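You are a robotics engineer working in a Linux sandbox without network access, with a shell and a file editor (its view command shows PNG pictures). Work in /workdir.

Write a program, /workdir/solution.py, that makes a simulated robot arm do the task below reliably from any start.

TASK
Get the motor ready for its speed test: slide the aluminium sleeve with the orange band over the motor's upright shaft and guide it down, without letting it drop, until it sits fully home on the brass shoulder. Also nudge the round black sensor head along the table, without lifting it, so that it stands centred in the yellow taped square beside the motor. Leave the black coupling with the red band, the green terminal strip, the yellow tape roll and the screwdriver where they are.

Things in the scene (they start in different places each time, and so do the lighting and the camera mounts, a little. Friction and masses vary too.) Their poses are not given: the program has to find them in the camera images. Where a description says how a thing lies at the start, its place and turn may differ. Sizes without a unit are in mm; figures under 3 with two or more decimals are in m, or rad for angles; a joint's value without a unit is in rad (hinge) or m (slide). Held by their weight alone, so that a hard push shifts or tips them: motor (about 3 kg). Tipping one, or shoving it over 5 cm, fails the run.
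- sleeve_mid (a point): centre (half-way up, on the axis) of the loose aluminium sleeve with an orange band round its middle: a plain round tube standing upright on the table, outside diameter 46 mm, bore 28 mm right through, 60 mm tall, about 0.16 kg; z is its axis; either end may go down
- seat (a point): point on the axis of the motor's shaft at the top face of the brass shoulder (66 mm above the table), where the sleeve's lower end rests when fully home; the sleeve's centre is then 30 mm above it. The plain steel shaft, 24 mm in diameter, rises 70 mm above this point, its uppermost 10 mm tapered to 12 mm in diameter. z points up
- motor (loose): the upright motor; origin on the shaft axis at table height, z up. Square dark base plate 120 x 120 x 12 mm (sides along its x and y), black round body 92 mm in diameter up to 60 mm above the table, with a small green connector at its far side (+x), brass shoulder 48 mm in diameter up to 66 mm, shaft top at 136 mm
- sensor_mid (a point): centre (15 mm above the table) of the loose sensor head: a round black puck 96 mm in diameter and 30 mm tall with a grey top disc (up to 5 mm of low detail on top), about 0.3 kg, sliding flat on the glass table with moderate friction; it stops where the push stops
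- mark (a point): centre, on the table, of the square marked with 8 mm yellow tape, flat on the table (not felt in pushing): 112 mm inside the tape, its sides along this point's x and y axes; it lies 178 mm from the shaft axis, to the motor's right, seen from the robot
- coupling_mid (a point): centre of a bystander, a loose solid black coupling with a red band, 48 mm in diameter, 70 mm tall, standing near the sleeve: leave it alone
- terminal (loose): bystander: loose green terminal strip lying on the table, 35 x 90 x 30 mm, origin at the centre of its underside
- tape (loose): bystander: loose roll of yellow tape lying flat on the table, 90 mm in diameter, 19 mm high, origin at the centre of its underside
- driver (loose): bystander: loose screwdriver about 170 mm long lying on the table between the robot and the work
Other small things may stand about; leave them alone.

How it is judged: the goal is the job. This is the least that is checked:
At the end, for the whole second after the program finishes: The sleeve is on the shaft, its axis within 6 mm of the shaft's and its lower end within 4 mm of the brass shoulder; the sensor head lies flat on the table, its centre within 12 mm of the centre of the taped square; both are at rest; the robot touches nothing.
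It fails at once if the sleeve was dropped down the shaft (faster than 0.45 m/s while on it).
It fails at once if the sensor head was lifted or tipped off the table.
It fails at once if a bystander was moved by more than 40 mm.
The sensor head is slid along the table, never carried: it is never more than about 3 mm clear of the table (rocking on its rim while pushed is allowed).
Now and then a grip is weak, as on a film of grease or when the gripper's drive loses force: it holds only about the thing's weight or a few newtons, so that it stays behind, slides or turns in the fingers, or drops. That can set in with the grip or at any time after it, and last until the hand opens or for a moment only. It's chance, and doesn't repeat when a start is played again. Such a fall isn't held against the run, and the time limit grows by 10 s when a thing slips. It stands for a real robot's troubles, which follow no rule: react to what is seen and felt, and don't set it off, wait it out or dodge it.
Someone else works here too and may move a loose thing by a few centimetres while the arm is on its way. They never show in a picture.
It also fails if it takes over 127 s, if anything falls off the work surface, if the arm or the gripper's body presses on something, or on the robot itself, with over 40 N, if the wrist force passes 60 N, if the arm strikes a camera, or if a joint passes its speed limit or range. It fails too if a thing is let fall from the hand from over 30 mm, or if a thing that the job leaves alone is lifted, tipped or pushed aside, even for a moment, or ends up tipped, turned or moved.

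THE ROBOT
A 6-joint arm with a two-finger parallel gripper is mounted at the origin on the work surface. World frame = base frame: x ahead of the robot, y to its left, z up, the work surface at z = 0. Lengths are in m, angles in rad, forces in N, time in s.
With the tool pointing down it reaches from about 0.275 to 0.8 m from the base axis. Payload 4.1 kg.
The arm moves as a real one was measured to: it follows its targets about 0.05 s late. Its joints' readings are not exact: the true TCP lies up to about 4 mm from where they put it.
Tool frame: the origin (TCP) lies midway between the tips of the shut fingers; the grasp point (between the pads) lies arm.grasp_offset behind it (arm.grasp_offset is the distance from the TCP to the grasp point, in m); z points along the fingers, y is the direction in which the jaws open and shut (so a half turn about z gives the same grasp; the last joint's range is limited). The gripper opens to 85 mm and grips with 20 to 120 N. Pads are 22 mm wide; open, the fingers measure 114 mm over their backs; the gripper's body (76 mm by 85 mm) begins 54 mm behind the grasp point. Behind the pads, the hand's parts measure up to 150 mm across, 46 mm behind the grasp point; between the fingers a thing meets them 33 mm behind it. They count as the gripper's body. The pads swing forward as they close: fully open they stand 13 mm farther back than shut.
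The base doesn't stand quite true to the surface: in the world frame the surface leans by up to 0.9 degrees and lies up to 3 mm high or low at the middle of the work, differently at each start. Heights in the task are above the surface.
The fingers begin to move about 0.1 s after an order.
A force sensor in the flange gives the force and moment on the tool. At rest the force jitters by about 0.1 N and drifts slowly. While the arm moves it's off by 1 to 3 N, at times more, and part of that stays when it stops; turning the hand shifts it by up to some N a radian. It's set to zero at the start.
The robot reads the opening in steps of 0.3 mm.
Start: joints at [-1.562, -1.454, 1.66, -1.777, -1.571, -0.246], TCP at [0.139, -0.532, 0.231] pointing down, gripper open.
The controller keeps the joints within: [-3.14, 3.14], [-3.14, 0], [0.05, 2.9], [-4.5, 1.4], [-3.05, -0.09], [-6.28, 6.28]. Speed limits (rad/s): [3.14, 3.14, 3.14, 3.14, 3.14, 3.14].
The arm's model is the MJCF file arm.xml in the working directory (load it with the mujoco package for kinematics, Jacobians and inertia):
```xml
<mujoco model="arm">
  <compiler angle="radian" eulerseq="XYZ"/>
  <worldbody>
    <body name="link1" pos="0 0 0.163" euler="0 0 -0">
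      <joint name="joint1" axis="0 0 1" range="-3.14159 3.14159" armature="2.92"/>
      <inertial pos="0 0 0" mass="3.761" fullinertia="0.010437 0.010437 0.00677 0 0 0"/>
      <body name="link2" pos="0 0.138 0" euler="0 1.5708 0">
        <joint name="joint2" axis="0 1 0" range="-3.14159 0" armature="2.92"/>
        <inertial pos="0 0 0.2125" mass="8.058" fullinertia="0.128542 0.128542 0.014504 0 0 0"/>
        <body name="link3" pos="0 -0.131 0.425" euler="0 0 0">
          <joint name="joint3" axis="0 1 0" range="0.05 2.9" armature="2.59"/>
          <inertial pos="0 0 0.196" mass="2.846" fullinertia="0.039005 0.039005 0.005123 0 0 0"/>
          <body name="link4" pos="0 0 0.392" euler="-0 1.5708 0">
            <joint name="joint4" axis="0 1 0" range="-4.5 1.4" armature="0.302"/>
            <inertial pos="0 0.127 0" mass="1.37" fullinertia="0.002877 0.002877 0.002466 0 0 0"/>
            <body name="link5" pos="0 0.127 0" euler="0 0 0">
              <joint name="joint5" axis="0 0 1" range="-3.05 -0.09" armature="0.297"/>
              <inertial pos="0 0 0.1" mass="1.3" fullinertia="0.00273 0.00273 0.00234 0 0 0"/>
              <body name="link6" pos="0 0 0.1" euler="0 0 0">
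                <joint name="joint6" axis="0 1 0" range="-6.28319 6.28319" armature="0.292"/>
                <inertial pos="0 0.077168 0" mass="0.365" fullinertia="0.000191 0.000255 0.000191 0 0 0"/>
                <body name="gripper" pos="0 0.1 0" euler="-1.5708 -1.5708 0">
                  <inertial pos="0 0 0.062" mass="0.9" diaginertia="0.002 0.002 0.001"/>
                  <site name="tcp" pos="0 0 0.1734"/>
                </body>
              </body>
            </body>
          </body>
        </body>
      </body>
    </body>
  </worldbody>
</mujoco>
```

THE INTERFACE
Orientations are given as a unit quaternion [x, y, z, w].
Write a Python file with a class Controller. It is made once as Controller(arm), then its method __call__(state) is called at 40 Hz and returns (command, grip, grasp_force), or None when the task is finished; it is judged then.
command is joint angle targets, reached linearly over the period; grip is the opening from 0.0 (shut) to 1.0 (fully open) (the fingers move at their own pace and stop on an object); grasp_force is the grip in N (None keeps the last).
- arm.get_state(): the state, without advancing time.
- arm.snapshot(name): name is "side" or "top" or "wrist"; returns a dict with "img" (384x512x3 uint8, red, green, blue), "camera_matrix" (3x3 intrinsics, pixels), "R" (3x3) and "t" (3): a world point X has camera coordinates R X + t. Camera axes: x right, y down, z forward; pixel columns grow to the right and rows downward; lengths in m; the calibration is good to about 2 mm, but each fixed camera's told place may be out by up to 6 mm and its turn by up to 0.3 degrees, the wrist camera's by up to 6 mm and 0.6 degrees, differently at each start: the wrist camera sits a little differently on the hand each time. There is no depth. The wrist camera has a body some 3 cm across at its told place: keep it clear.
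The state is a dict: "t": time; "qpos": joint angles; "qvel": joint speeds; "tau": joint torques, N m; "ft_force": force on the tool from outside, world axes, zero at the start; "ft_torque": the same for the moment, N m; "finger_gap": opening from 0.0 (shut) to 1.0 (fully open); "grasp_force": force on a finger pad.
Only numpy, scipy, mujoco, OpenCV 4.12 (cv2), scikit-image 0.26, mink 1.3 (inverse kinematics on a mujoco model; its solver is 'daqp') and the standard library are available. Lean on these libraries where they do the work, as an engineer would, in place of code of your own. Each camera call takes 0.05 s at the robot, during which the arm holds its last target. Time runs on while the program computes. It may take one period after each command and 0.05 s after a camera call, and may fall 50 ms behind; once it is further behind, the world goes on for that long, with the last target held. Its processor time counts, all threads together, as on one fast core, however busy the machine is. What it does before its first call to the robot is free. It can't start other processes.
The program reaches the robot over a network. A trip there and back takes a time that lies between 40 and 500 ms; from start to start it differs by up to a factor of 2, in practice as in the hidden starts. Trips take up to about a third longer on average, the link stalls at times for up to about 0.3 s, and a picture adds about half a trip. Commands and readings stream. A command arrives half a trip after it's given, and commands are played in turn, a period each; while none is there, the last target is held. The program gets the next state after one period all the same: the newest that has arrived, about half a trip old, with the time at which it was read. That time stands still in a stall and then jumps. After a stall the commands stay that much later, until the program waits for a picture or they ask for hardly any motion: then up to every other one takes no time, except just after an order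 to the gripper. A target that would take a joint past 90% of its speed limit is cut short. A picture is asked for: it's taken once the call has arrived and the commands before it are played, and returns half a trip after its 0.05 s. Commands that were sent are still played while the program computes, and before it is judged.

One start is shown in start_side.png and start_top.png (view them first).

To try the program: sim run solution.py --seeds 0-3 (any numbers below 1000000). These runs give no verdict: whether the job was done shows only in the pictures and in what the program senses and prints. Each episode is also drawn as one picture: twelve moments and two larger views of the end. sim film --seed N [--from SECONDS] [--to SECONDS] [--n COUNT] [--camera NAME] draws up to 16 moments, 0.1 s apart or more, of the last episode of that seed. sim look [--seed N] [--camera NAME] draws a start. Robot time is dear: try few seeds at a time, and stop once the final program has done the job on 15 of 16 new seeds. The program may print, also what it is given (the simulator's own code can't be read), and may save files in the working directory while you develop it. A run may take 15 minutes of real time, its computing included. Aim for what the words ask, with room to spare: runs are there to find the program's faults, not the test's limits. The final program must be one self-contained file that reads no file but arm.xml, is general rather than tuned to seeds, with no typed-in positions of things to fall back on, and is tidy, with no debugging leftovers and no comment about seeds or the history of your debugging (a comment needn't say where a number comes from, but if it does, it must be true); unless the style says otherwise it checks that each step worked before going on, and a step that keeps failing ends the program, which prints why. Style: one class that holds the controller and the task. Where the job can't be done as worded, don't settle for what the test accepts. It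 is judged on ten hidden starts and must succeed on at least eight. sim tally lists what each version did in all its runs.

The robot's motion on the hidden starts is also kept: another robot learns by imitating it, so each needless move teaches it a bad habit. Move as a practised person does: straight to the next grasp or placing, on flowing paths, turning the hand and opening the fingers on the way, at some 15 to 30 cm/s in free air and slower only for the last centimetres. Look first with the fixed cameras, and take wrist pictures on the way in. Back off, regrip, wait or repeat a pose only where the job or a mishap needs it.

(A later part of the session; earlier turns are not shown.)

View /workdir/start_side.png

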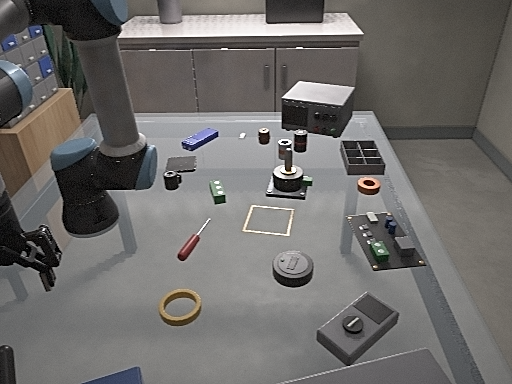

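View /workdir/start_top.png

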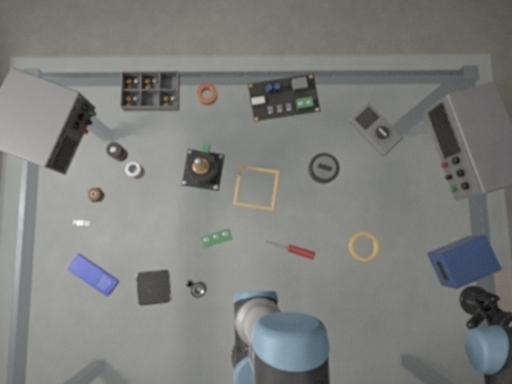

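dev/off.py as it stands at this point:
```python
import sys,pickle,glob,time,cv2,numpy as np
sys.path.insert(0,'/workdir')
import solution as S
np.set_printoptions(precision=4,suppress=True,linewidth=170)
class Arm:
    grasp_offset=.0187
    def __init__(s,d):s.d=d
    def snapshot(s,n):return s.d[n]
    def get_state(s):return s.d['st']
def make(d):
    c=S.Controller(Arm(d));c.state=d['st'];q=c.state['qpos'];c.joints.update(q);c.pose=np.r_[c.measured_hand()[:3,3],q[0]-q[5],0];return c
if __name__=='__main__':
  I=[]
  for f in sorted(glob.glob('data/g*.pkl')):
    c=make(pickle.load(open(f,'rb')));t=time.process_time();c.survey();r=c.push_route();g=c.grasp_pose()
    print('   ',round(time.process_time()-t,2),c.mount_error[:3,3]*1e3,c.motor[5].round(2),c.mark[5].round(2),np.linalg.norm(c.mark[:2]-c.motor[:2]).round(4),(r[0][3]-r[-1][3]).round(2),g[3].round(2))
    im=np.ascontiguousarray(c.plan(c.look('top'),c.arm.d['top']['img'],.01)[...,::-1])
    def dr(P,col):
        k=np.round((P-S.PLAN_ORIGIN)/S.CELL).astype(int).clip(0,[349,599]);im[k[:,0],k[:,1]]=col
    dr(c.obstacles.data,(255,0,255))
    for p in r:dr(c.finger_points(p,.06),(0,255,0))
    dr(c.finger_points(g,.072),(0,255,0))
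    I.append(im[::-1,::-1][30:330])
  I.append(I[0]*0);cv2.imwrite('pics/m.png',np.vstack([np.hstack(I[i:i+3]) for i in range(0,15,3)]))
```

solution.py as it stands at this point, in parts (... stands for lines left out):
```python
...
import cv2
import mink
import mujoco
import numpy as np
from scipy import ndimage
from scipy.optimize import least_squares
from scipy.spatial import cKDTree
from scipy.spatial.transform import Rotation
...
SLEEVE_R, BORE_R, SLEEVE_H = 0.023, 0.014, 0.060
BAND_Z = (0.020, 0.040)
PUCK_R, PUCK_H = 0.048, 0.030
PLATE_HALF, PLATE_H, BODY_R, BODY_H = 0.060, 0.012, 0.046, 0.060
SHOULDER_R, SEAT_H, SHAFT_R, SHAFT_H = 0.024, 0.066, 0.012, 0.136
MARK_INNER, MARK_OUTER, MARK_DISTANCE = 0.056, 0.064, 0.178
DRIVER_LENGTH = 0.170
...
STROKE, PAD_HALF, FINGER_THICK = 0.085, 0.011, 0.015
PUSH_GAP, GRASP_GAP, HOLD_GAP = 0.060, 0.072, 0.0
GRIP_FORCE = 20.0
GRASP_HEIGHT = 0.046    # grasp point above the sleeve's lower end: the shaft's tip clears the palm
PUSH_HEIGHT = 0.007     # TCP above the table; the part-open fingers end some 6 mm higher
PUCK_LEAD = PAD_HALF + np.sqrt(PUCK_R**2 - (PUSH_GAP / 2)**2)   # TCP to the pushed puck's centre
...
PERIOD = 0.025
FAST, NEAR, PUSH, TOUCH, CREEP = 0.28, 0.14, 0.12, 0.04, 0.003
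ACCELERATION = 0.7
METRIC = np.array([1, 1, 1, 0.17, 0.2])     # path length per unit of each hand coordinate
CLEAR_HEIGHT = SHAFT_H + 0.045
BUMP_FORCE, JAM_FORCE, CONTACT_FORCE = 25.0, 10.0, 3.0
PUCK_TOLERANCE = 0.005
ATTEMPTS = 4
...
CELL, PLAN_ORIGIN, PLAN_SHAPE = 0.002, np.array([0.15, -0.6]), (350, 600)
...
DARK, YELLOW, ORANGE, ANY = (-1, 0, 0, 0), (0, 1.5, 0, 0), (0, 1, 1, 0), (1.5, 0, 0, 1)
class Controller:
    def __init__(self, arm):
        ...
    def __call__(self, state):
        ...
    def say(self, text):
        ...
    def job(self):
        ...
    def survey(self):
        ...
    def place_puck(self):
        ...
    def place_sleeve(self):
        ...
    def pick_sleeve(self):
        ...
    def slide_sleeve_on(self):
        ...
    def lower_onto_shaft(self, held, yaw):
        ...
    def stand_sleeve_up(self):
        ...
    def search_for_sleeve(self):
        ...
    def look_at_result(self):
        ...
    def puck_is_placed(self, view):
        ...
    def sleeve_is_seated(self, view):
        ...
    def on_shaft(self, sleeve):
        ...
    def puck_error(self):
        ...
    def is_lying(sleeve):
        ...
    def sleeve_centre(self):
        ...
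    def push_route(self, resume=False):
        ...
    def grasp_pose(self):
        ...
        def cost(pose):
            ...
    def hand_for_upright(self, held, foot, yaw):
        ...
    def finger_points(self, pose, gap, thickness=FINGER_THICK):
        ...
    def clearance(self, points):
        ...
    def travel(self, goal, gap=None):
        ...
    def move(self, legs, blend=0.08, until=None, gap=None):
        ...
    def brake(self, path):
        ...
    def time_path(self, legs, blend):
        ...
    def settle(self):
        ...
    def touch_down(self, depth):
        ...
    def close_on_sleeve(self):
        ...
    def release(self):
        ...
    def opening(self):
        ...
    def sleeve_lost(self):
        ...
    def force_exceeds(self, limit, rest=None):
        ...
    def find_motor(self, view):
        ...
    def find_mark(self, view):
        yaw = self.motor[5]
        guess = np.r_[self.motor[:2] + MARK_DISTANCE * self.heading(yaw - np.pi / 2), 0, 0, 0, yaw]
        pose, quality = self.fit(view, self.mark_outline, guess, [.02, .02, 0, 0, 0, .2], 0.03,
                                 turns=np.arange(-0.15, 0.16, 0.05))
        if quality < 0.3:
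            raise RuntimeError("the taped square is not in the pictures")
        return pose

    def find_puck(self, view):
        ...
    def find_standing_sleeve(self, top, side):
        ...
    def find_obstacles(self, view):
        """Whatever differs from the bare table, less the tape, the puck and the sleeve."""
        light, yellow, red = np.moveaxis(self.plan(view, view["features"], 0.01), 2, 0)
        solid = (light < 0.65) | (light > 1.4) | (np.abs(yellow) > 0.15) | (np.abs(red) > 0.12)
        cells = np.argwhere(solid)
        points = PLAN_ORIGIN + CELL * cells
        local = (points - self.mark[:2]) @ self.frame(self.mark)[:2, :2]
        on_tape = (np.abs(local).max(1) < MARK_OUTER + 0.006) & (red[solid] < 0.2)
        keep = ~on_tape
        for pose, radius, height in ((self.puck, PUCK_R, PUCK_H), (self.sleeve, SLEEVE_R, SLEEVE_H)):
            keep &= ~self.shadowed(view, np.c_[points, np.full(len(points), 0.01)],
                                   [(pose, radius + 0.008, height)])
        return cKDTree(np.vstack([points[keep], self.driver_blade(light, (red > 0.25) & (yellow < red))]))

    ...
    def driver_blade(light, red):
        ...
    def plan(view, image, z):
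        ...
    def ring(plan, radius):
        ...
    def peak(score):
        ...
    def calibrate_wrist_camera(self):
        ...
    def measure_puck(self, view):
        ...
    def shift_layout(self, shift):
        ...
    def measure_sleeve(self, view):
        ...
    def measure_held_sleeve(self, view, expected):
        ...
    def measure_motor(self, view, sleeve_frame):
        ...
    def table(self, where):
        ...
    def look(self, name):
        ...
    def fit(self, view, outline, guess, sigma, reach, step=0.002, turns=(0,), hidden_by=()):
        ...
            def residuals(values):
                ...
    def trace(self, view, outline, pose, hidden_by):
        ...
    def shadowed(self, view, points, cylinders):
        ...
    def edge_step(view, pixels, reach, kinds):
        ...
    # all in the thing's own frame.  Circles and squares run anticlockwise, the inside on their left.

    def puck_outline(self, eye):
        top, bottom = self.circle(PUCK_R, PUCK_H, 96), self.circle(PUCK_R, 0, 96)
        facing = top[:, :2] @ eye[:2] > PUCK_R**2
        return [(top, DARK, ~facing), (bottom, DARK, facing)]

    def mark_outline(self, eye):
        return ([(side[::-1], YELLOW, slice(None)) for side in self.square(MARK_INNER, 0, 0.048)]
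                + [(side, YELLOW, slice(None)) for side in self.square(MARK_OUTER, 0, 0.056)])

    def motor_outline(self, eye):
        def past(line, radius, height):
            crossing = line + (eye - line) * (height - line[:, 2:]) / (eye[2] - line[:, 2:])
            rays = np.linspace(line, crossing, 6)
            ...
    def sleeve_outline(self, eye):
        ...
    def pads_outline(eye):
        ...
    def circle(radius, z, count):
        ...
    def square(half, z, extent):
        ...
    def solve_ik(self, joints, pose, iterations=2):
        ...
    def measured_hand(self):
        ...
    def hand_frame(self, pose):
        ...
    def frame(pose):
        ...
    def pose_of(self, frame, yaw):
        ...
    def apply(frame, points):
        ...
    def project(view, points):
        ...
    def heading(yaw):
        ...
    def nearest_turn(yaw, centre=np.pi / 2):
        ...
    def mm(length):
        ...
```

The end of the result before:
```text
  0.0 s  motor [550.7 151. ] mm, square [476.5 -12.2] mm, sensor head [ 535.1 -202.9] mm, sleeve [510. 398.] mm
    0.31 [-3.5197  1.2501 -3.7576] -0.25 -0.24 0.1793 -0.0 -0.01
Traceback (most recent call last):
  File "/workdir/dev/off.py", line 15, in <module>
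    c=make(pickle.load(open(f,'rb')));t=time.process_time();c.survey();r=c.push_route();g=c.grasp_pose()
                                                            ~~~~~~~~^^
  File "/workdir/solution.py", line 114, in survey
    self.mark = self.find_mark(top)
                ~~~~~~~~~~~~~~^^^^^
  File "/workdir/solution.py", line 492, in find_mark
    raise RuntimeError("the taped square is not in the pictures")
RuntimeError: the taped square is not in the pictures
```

```bash
cd /workdir; cat > dev/t.py <<'E'
from off import *
for f in sorted(glob.glob('data/g*.pkl')):
    c=make(pickle.load(open(f,'rb')));of=c.fit
    def fit(*a,**k):
        r=of(*a,**k);print('   ',a[1].__name__,r[0],round(r[1],2));return r
    c.fit=fit
    try:c.survey()
    except RuntimeError as e:print(e)
E
python dev/t.py
```

```text
    pads_outline [-0.0035  0.0013 -0.0038  0.      0.     -0.0058] 1.0
    motor_outline [ 0.5507  0.151   0.      0.      0.     -0.2476] 0.83
    mark_outline [ 0.4765 -0.0122  0.      0.      0.     -0.2448] 0.39
    puck_outline [ 0.5351 -0.2029  0.      0.      0.      0.    ] 0.93
  0.0 s  motor [550.7 151. ] mm, square [476.5 -12.2] mm, sensor head [ 535.1 -202.9] mm, sleeve [510. 398.] mm
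    pads_outline [-0.0027 -0.0047 -0.0026  0.      0.     -0.0045] 1.0
    motor_outline [0.5784 0.1939 0.     0.     0.     0.2247] 0.84
    mark_outline [0.5887 0.018  0.     0.     0.     0.1991] 0.16
the taped square is not in the pictures
    pads_outline [ 0.0008 -0.0006  0.0028  0.      0.     -0.0062] 1.0
    motor_outline [ 0.6048  0.0826  0.      0.      0.     -0.2157] 0.87
    mark_outline [ 0.5385 -0.0842  0.      0.      0.     -0.2188] 0.34
    puck_outline [ 0.6492 -0.2396  0.      0.      0.      0.    ] 1.0
  0.0 s  motor [604.8  82.6] mm, square [538.5 -84.2] mm, sensor head [ 649.2 -239.6] mm, sleeve [382. 386.] mm
    pads_outline [ 0.     -0.0005 -0.0044  0.      0.     -0.003 ] 1.0
    motor_outline [0.5698 0.0717 0.     0.     0.     0.0378] 0.81
    mark_outline [ 0.5503 -0.1076  0.      0.      0.      0.058 ] 0.36
    puck_outline [ 0.5222 -0.1533  0.      0.      0.      0.    ] 0.94
  0.0 s  motor [569.8  71.7] mm, square [ 550.3 -107.6] mm, sensor head [ 522.2 -153.3] mm, sleeve [630. 318.] mm
    pads_outline [-0.0047  0.0003 -0.0009  0.      0.      0.0065] 1.0
    motor_outline [ 0.5956  0.1089  0.      0.      0.     -0.204 ] 0.88
    mark_outline [ 0.5304 -0.0576  0.      0.      0.     -0.2011] 0.22
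the taped square is not in the pictures
    pads_outline [0.004  0.0008 0.0007 0.     0.     0.0048] 1.0
    motor_outline [ 0.5389  0.137   0.      0.      0.     -0.108 ] 0.83
    mark_outline [ 0.4911 -0.0344  0.      0.      0.     -0.0915] 0.33
    puck_outline [ 0.4591 -0.3267  0.      0.      0.      0.    ] 0.95
  0.0 s  motor [538.9 137. ] mm, square [491.1 -34.4] mm, sensor head [ 459.1 -326.7] mm, sleeve [628. 256.] mm
    pads_outline [-0.0006 -0.0021 -0.0032  0.      0.     -0.0031] 0.95
    motor_outline [ 0.5244  0.0709  0.      0.      0.     -0.1355] 0.77
    mark_outline [ 0.4713 -0.0993  0.      0.      0.     -0.1457] 0.34
    puck_outline [ 0.5546 -0.2771  0.      0.      0.      0.    ] 0.84
  0.0 s  motor [524.4  70.9] mm, square [471.3 -99.3] mm, sensor head [ 554.6 -277.1] mm, sleeve [478. 382.] mm
    pads_outline [-0.0006  0.0013 -0.0062  0.      0.     -0.0026] 1.0
    motor_outline [ 0.5656  0.1427  0.      0.      0.     -0.061 ] 0.93
    mark_outline [ 0.5244 -0.0308  0.      0.      0.     -0.0442] 0.24
the taped square is not in the pictures
    pads_outline [-0.0018 -0.0026 -0.0029  0.      0.      0.0058] 0.93
    motor_outline [0.494  0.1078 0.     0.     0.     0.1436] 0.75
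    mark_outline [ 0.4882 -0.0716  0.      0.      0.      0.1447] 0.38
    puck_outline [ 0.4867 -0.2931  0.      0.      0.      0.    ] 0.93
  0.0 s  motor [494.  107.8] mm, square [488.2 -71.6] mm, sensor head [ 486.7 -293.1] mm, sleeve [596. 326.] mm
    pads_outline [-0.0005  0.0018 -0.003   0.      0.     -0.0003] 1.0
    motor_outline [0.5267 0.2416 0.     0.     0.     0.1378] 0.85
    mark_outline [0.5202 0.0631 0.     0.     0.     0.1203] 0.26
the taped square is not in the pictures
    pads_outline [-0.0038 -0.0043  0.0009  0.      0.     -0.0033] 1.0
    motor_outline [ 0.5595  0.036   0.      0.      0.     -0.1822] 0.84
    mark_outline [ 0.4988 -0.1304  0.      0.      0.     -0.2015] 0.18
the taped square is not in the pictures
    pads_outline [-0.0051  0.0011  0.0004  0.      0.      0.0051] 1.0
    motor_outline [ 0.4809  0.0487  0.      0.      0.     -0.228 ] 0.76
    mark_outline [ 0.4152 -0.1119  0.      0.      0.     -0.2419] 0.45
    puck_outline [ 0.4668 -0.283   0.      0.      0.      0.    ] 0.97
  0.0 s  motor [480.9  48.7] mm, square [ 415.2 -111.9] mm, sensor head [ 466.8 -283. ] mm, sleeve [544. 292.] mm
    pads_outline [ 0.0016 -0.0011 -0.0055  0.      0.      0.0005] 1.0
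    motor_outline [ 0.6612  0.1101  0.      0.      0.     -0.1633] 0.85
    mark_outline [ 0.603  -0.0582  0.      0.      0.     -0.1634] 0.18
the taped square is not in the pictures
    pads_outline [-0.0006  0.0024 -0.004   0.      0.      0.0032] 0.96
    motor_outline [ 0.6247  0.0809  0.      0.      0.     -0.1132] 0.95
    mark_outline [ 0.5731 -0.0891  0.      0.      0.     -0.1342] 0.18
the taped square is not in the pictures
```

```bash
cd /workdir; python - <<'E'
s=open('solution.py').read()
s=s.replace('''        pose, quality = self.fit(view, self.mark_outline, guess, [.02, .02, 0, 0, 0, .2], 0.03,
                                 turns=np.arange(-0.15, 0.16, 0.05))''','''        pose, quality = self.fit(view, lambda eye: self.mark_outline(eye, blur=0.003), guess,
                                 [.05, .05, 0, 0, 0, .2], 0.051, step=0.003, turns=(-0.06, 0, 0.06))''')
s=s.replace('''    def mark_outline(self, eye):
        return ([(side[::-1], YELLOW, slice(None)) for side in self.square(MARK_INNER, 0, 0.048)]
                + [(side, YELLOW, slice(None)) for side in self.square(MARK_OUTER, 0, 0.056)])''','''    def mark_outline(self, eye, blur=0.0):
        return ([(side[::-1], YELLOW, slice(None)) for side in self.square(MARK_INNER - blur, 0, 0.048)]
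                + [(side, YELLOW, slice(None)) for side in self.square(MARK_OUTER + blur, 0, 0.056)])''')
open('solution.py','w').write(s)
E
python dev/t.py | grep lambda; python dev/off.py
```

View /workdir/pics/m.png

```text
    <lambda> [ 0.4787 -0.0114  0.      0.      0.     -0.2471] 0.98
    <lambda> [0.5881 0.0175 0.     0.     0.     0.2242] 0.99
    <lambda> [ 0.539  -0.0819  0.      0.      0.     -0.2126] 0.99
    <lambda> [ 0.5475 -0.1043  0.      0.      0.      0.0408] 0.74
    <lambda> [ 0.5306 -0.0568  0.      0.      0.     -0.2025] 0.99
    <lambda> [ 0.4896 -0.0327  0.      0.      0.     -0.1126] 0.99
    <lambda> [ 0.4713 -0.0981  0.      0.      0.     -0.1366] 1.0
    <lambda> [ 0.5253 -0.0308  0.      0.      0.     -0.0592] 0.98
    <lambda> [ 0.4892 -0.0694  0.      0.      0.      0.1372] 1.0
    <lambda> [0.5203 0.0647 0.     0.     0.     0.1359] 0.98
    <lambda> [ 0.4985 -0.13    0.      0.      0.     -0.1817] 0.79
    <lambda> [ 0.4113 -0.1136  0.      0.      0.     -0.2358] 0.91
    <lambda> [ 0.6034 -0.0579  0.      0.      0.     -0.1569] 1.0
    <lambda> [ 0.5736 -0.0895  0.      0.      0.     -0.1206] 0.99
  0.0 s  motor [550.7 151. ] mm, square [478.7 -11.4] mm, sensor head [ 535.1 -202.9] mm, sleeve [510. 398.] mm
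    0.28 [-3.5197  1.2501 -3.7576] -0.25 -0.25 0.1777 -0.0 -0.01
  0.0 s  motor [578.4 193.9] mm, square [588.1  17.5] mm, sensor head [ 533.4 -143.5] mm, sleeve [350. 388.] mm
    0.28 [-2.7353 -4.691  -2.5882] 0.22 0.22 0.1766 0.0 -0.01
  0.0 s  motor [604.8  82.6] mm, square [539.  -81.9] mm, sensor head [ 649.2 -239.6] mm, sleeve [382. 386.] mm
    0.25 [ 0.8496 -0.5893  2.8428] -0.22 -0.21 0.1772 0.0 -0.01
  0.0 s  motor [569.8  71.7] mm, square [ 547.5 -104.3] mm, sensor head [ 522.2 -153.3] mm, sleeve [630. 318.] mm
    0.26 [ 0.0082 -0.4646 -4.3653] 0.04 0.04 0.1774 0.0 -0.01
  0.0 s  motor [595.6 108.9] mm, square [530.6 -56.8] mm, sensor head [ 647.8 -176.6] mm, sleeve [488. 268.] mm
    0.26 [-4.7147  0.2624 -0.8837] -0.2 -0.2 0.178 0.0 -0.01
  0.0 s  motor [538.9 137. ] mm, square [489.6 -32.7] mm, sensor head [ 459.1 -326.7] mm, sleeve [628. 256.] mm
    0.27 [3.9608 0.8479 0.7103] -0.11 -0.11 0.1767 -0.0 -0.01
  0.0 s  motor [524.4  70.9] mm, square [471.3 -98.1] mm, sensor head [ 554.6 -277.1] mm, sleeve [478. 382.] mm
    0.28 [-0.5694 -2.1343 -3.1831] -0.14 -0.14 0.1772 -0.0 -0.01
  0.0 s  motor [565.6 142.7] mm, square [525.3 -30.8] mm, sensor head [ 545.1 -138.4] mm, sleeve [516. 354.] mm
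    0.26 [-0.5927  1.3041 -6.2143] -0.06 -0.06 0.1781 0.0 -0.01
  0.0 s  motor [494.  107.8] mm, square [489.2 -69.4] mm, sensor head [ 486.7 -293.1] mm, sleeve [596. 326.] mm
    0.28 [-1.7765 -2.5973 -2.8741] 0.14 0.14 0.1773 0.0 -0.01
  0.0 s  motor [526.7 241.6] mm, square [520.3  64.7] mm, sensor head [ 504.4 -227. ] mm, sleeve [536. 390.] mm
    0.26 [-0.4528  1.8095 -2.9736] 0.14 0.14 0.177 0.0 -0.01
  0.0 s  motor [559.5  36. ] mm, square [ 498.5 -130. ] mm, sensor head [ 476.6 -197.1] mm, sleeve [398. 450.] mm
    0.25 [-3.7711 -4.3418  0.888 ] -0.18 -0.18 0.1769 -0.0 -0.01
  0.0 s  motor [480.9  48.7] mm, square [ 411.3 -113.6] mm, sensor head [ 466.8 -283. ] mm, sleeve [544. 292.] mm
    0.26 [-5.0993  1.1089  0.427 ] -0.23 -0.24 0.1766 0.0 -0.01
  0.0 s  motor [661.2 110.1] mm, square [603.4 -57.9] mm, sensor head [ 427.8 -208.3] mm, sleeve [492. 464.] mm
    0.26 [ 1.5635 -1.0736 -5.4946] -0.16 -0.16 0.1777 -0.0 -0.01
  0.0 s  motor [624.7  80.9] mm, square [573.6 -89.5] mm, sensor head [ 441.7 -296.4] mm, sleeve [468. 460.] mm
    0.25 [-0.6238  2.4391 -4.0346] -0.11 -0.12 0.1779 0.0 -0.01
```

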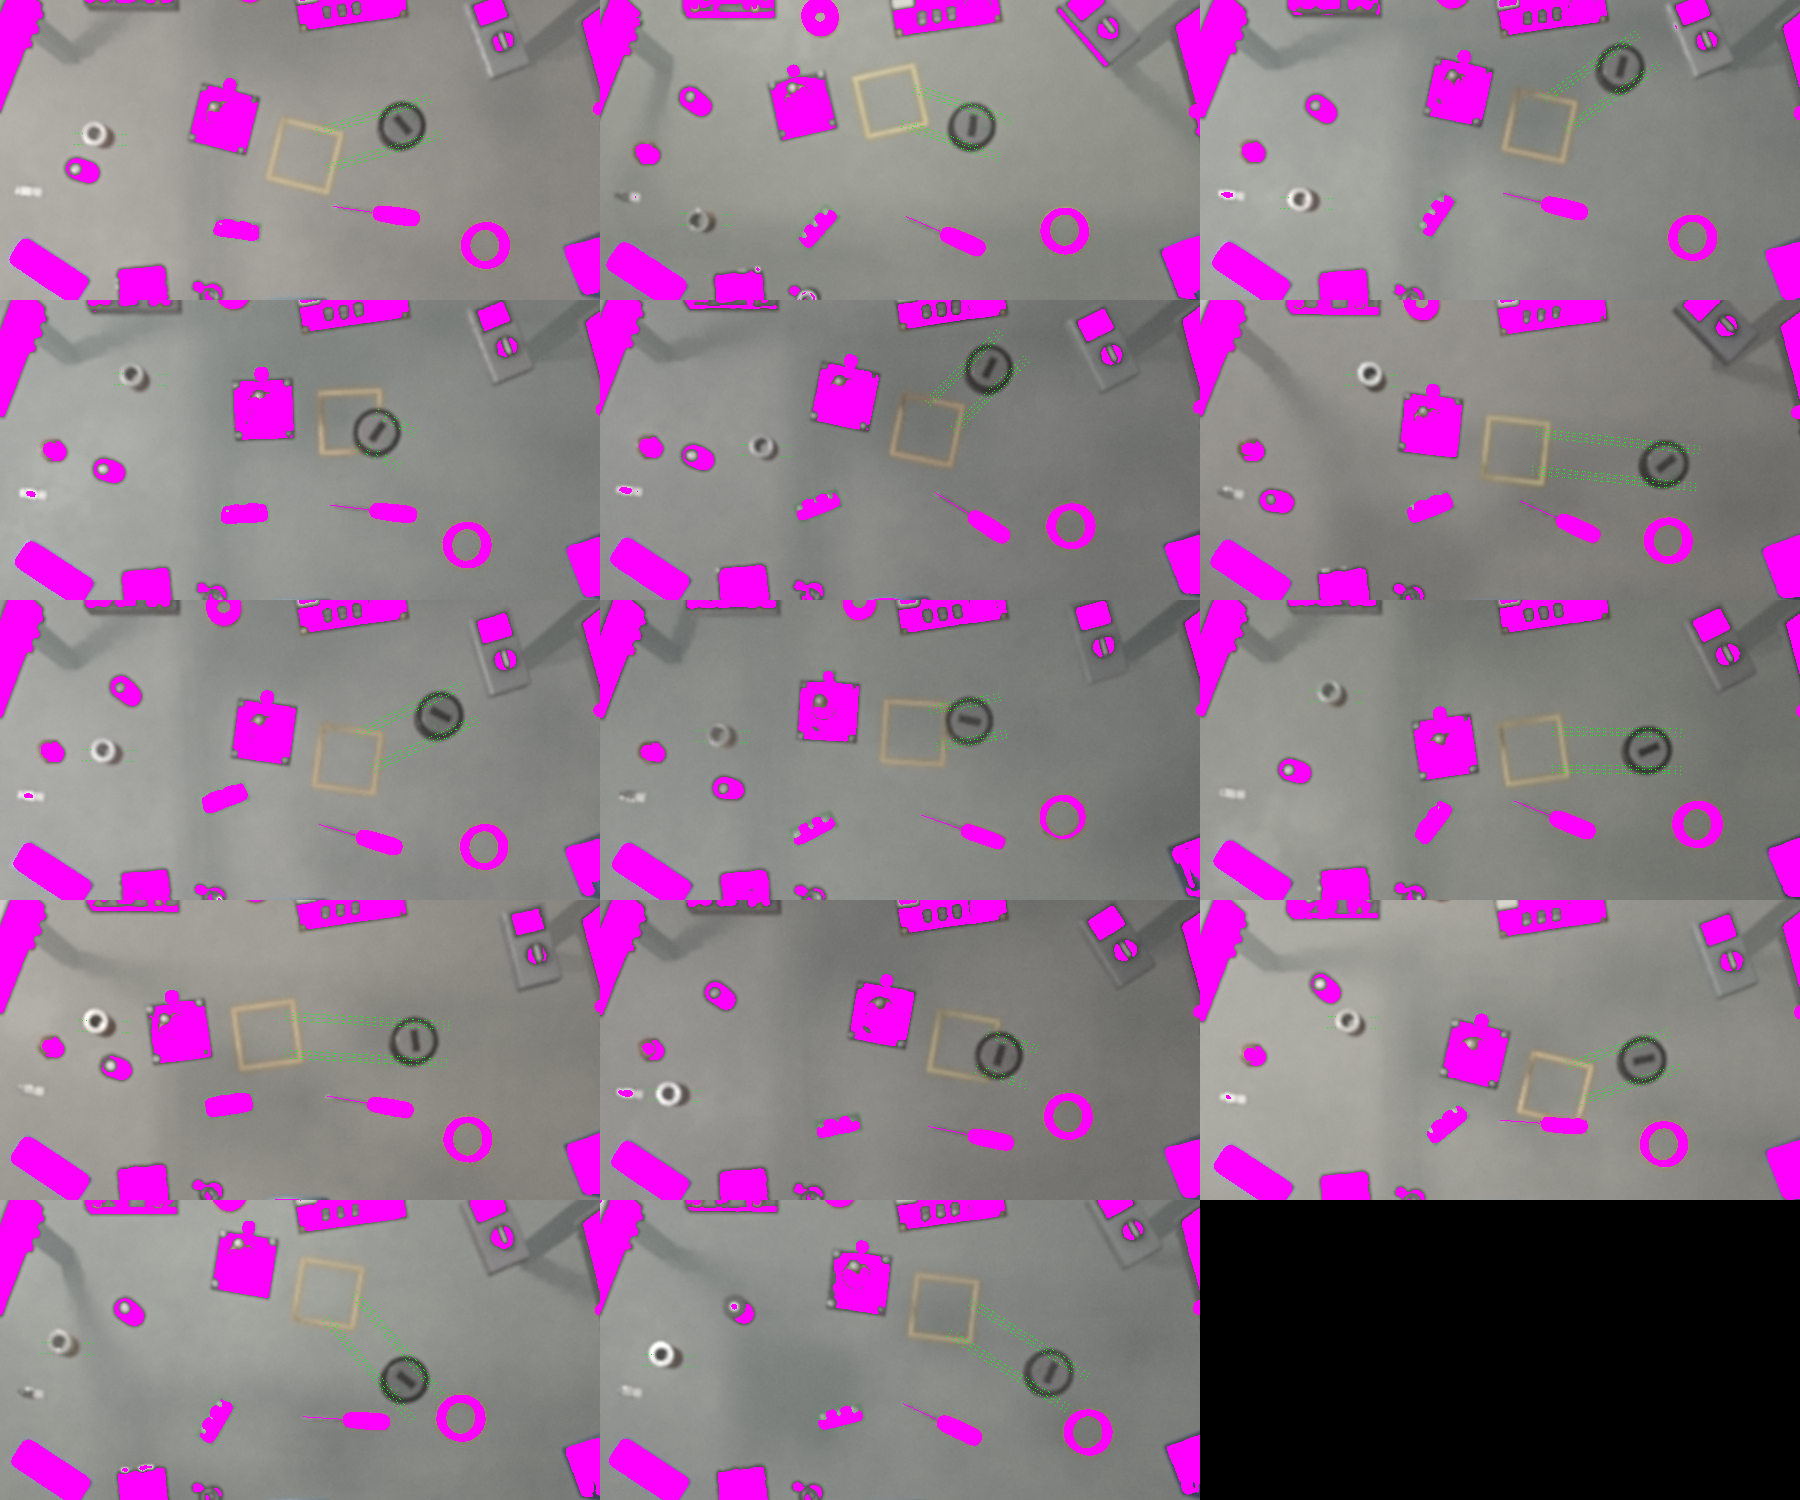

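```bash
cd /workdir; python - <<'E'
s=open('solution.py').read()
s=s.replace('''        solid = (light < 0.65) | (light > 1.4) | (np.abs(yellow) > 0.15) | (np.abs(red) > 0.12)
''','''        solid = ((light < 0.7) | (light > 1.25) | (np.hypot(*np.gradient(light)) > 0.035)
                 | (np.abs(yellow) > 0.15) | (np.abs(red) > 0.12))
''').replace("radius + 0.008, height","radius + 0.012, height").replace("MARK_OUTER + 0.006","MARK_OUTER + 0.008")
open('solution.py','w').write(s)
E
python dev/off.py >/dev/null
cat > dev/tail.py <<'E'


import pickle as _p, time as _t
_Base = Controller
class Controller(_Base):
    def __init__(s, arm):
        super().__init__(arm); s._log=[]; s._shots=[]; s._fits=[]
        class A:
            grasp_offset=arm.grasp_offset
            get_state=staticmethod(arm.get_state)
            @staticmethod
            def snapshot(n):
                r=arm.snapshot(n); s._shots.append((n,r,s.pose.copy(),arm.get_state())); return r
        s.arm=A
    def fit(s, view, outline, guess, *a, **k):
        g=np.array(guess).copy();r=super().fit(view,outline,guess,*a,**k)
        _,P,_,_,sh=s.trace(view,outline,r[0],k.get('hidden_by',()))
        s._fits.append((len(s._shots)-1,outline.__name__,g,r[0].copy(),r[1],s.project(view,P),sh,{k:v for k,v in view.items() if k!='features'})); return r
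    def __call__(s, st):
        r=super().__call__(st)
        s._log.append(np.r_[st['t'],s.pose,s.gap,s.measured_hand()[:3,3],st['ft_force'],st['finger_gap']*85,st['grasp_force']])
        if r is None:
            f='data/r%d.pkl'%(_t.time_ns()//100000%10**9); _p.dump((np.array(s._log),s._shots,s._fits),open(f,'wb')); print(f)
        return r
E
cat > dev/run.sh <<'E'
cat solution.py dev/tail.py $2 > dev/logged.py; sim run dev/logged.py --seeds $1
E
cat > dev/view.py <<'E'
import sys,pickle,cv2,numpy as np
I=[]
for f in sys.argv[1:]:
  log,shots,fits=pickle.load(open(f,'rb'))
  for k,(n,s,pose,st) in enumerate(shots):
    if k<3:continue
    im=cv2.resize(s['img'][...,::-1],None,fx=1.25,fy=1.25,interpolation=cv2.INTER_CUBIC)
    for F in fits:
        if F[0]==k:
            for p,o in zip(F[5],F[6]):
                if np.abs(p).max()<2000:cv2.circle(im,tuple(np.round(p*1.25+.125).astype(int)),0,(0,0,255) if o else (255,0,0),-1)
    cv2.putText(im,'%.1f'%st['t'],(5,20),0,.6,(0,0,255));I.append(im)
while len(I)%3:I.append(I[0]*0)
cv2.imwrite('pics/m2.png',np.vstack([np.hstack(I[i:i+3]) for i in range(0,len(I),3)]))
E
sh dev/run.sh 0; python dev/view.py $(ls -t data/r*.pkl|head -1)
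```

View /workdir/pics/m.png

View /workdir/pics/m2.png

```text
seed 0: ran (16.36 s, 0.36 s of it while the program computed)
  peaks (forces smoothed over 0.04 s; joint_speed as a share of its limit): {'wrist_N': 4.26, 'joint_speed': 0.47}
  printed:
      1.3 s  motor [550.7 151. ] mm, square [478.7 -11.4] mm, sensor head [ 535.1 -202.9] mm, sleeve [510. 398.] mm
      5.3 s  sensor head at [ 529.8 -206.5   -2.4] mm, [  56.4 -191.4] mm from the square's centre (square fit 0.00, shift [-5.4 -3.6] mm)
      8.6 s  sensor head at [473.6 -15.6   0. ] mm, [-0.5 -0.3] mm from the square's centre (square fit 0.57, shift [ 0.3 -0.6] mm)
     12.5 s  sleeve at [508.7 388.6   4.5] mm, [ 3.2 -5.5 -0.2] mm from the guess (fit 0.56)
     13.9 s  fingers closed at 45.4 mm
     14.8 s  the sleeve slipped out of the fingers
     14.8 s  giving up: lost
    data/r202599550.pkl
seed 0 drawn, picture: /workdir/pics/film_16_0.png
1 run
```

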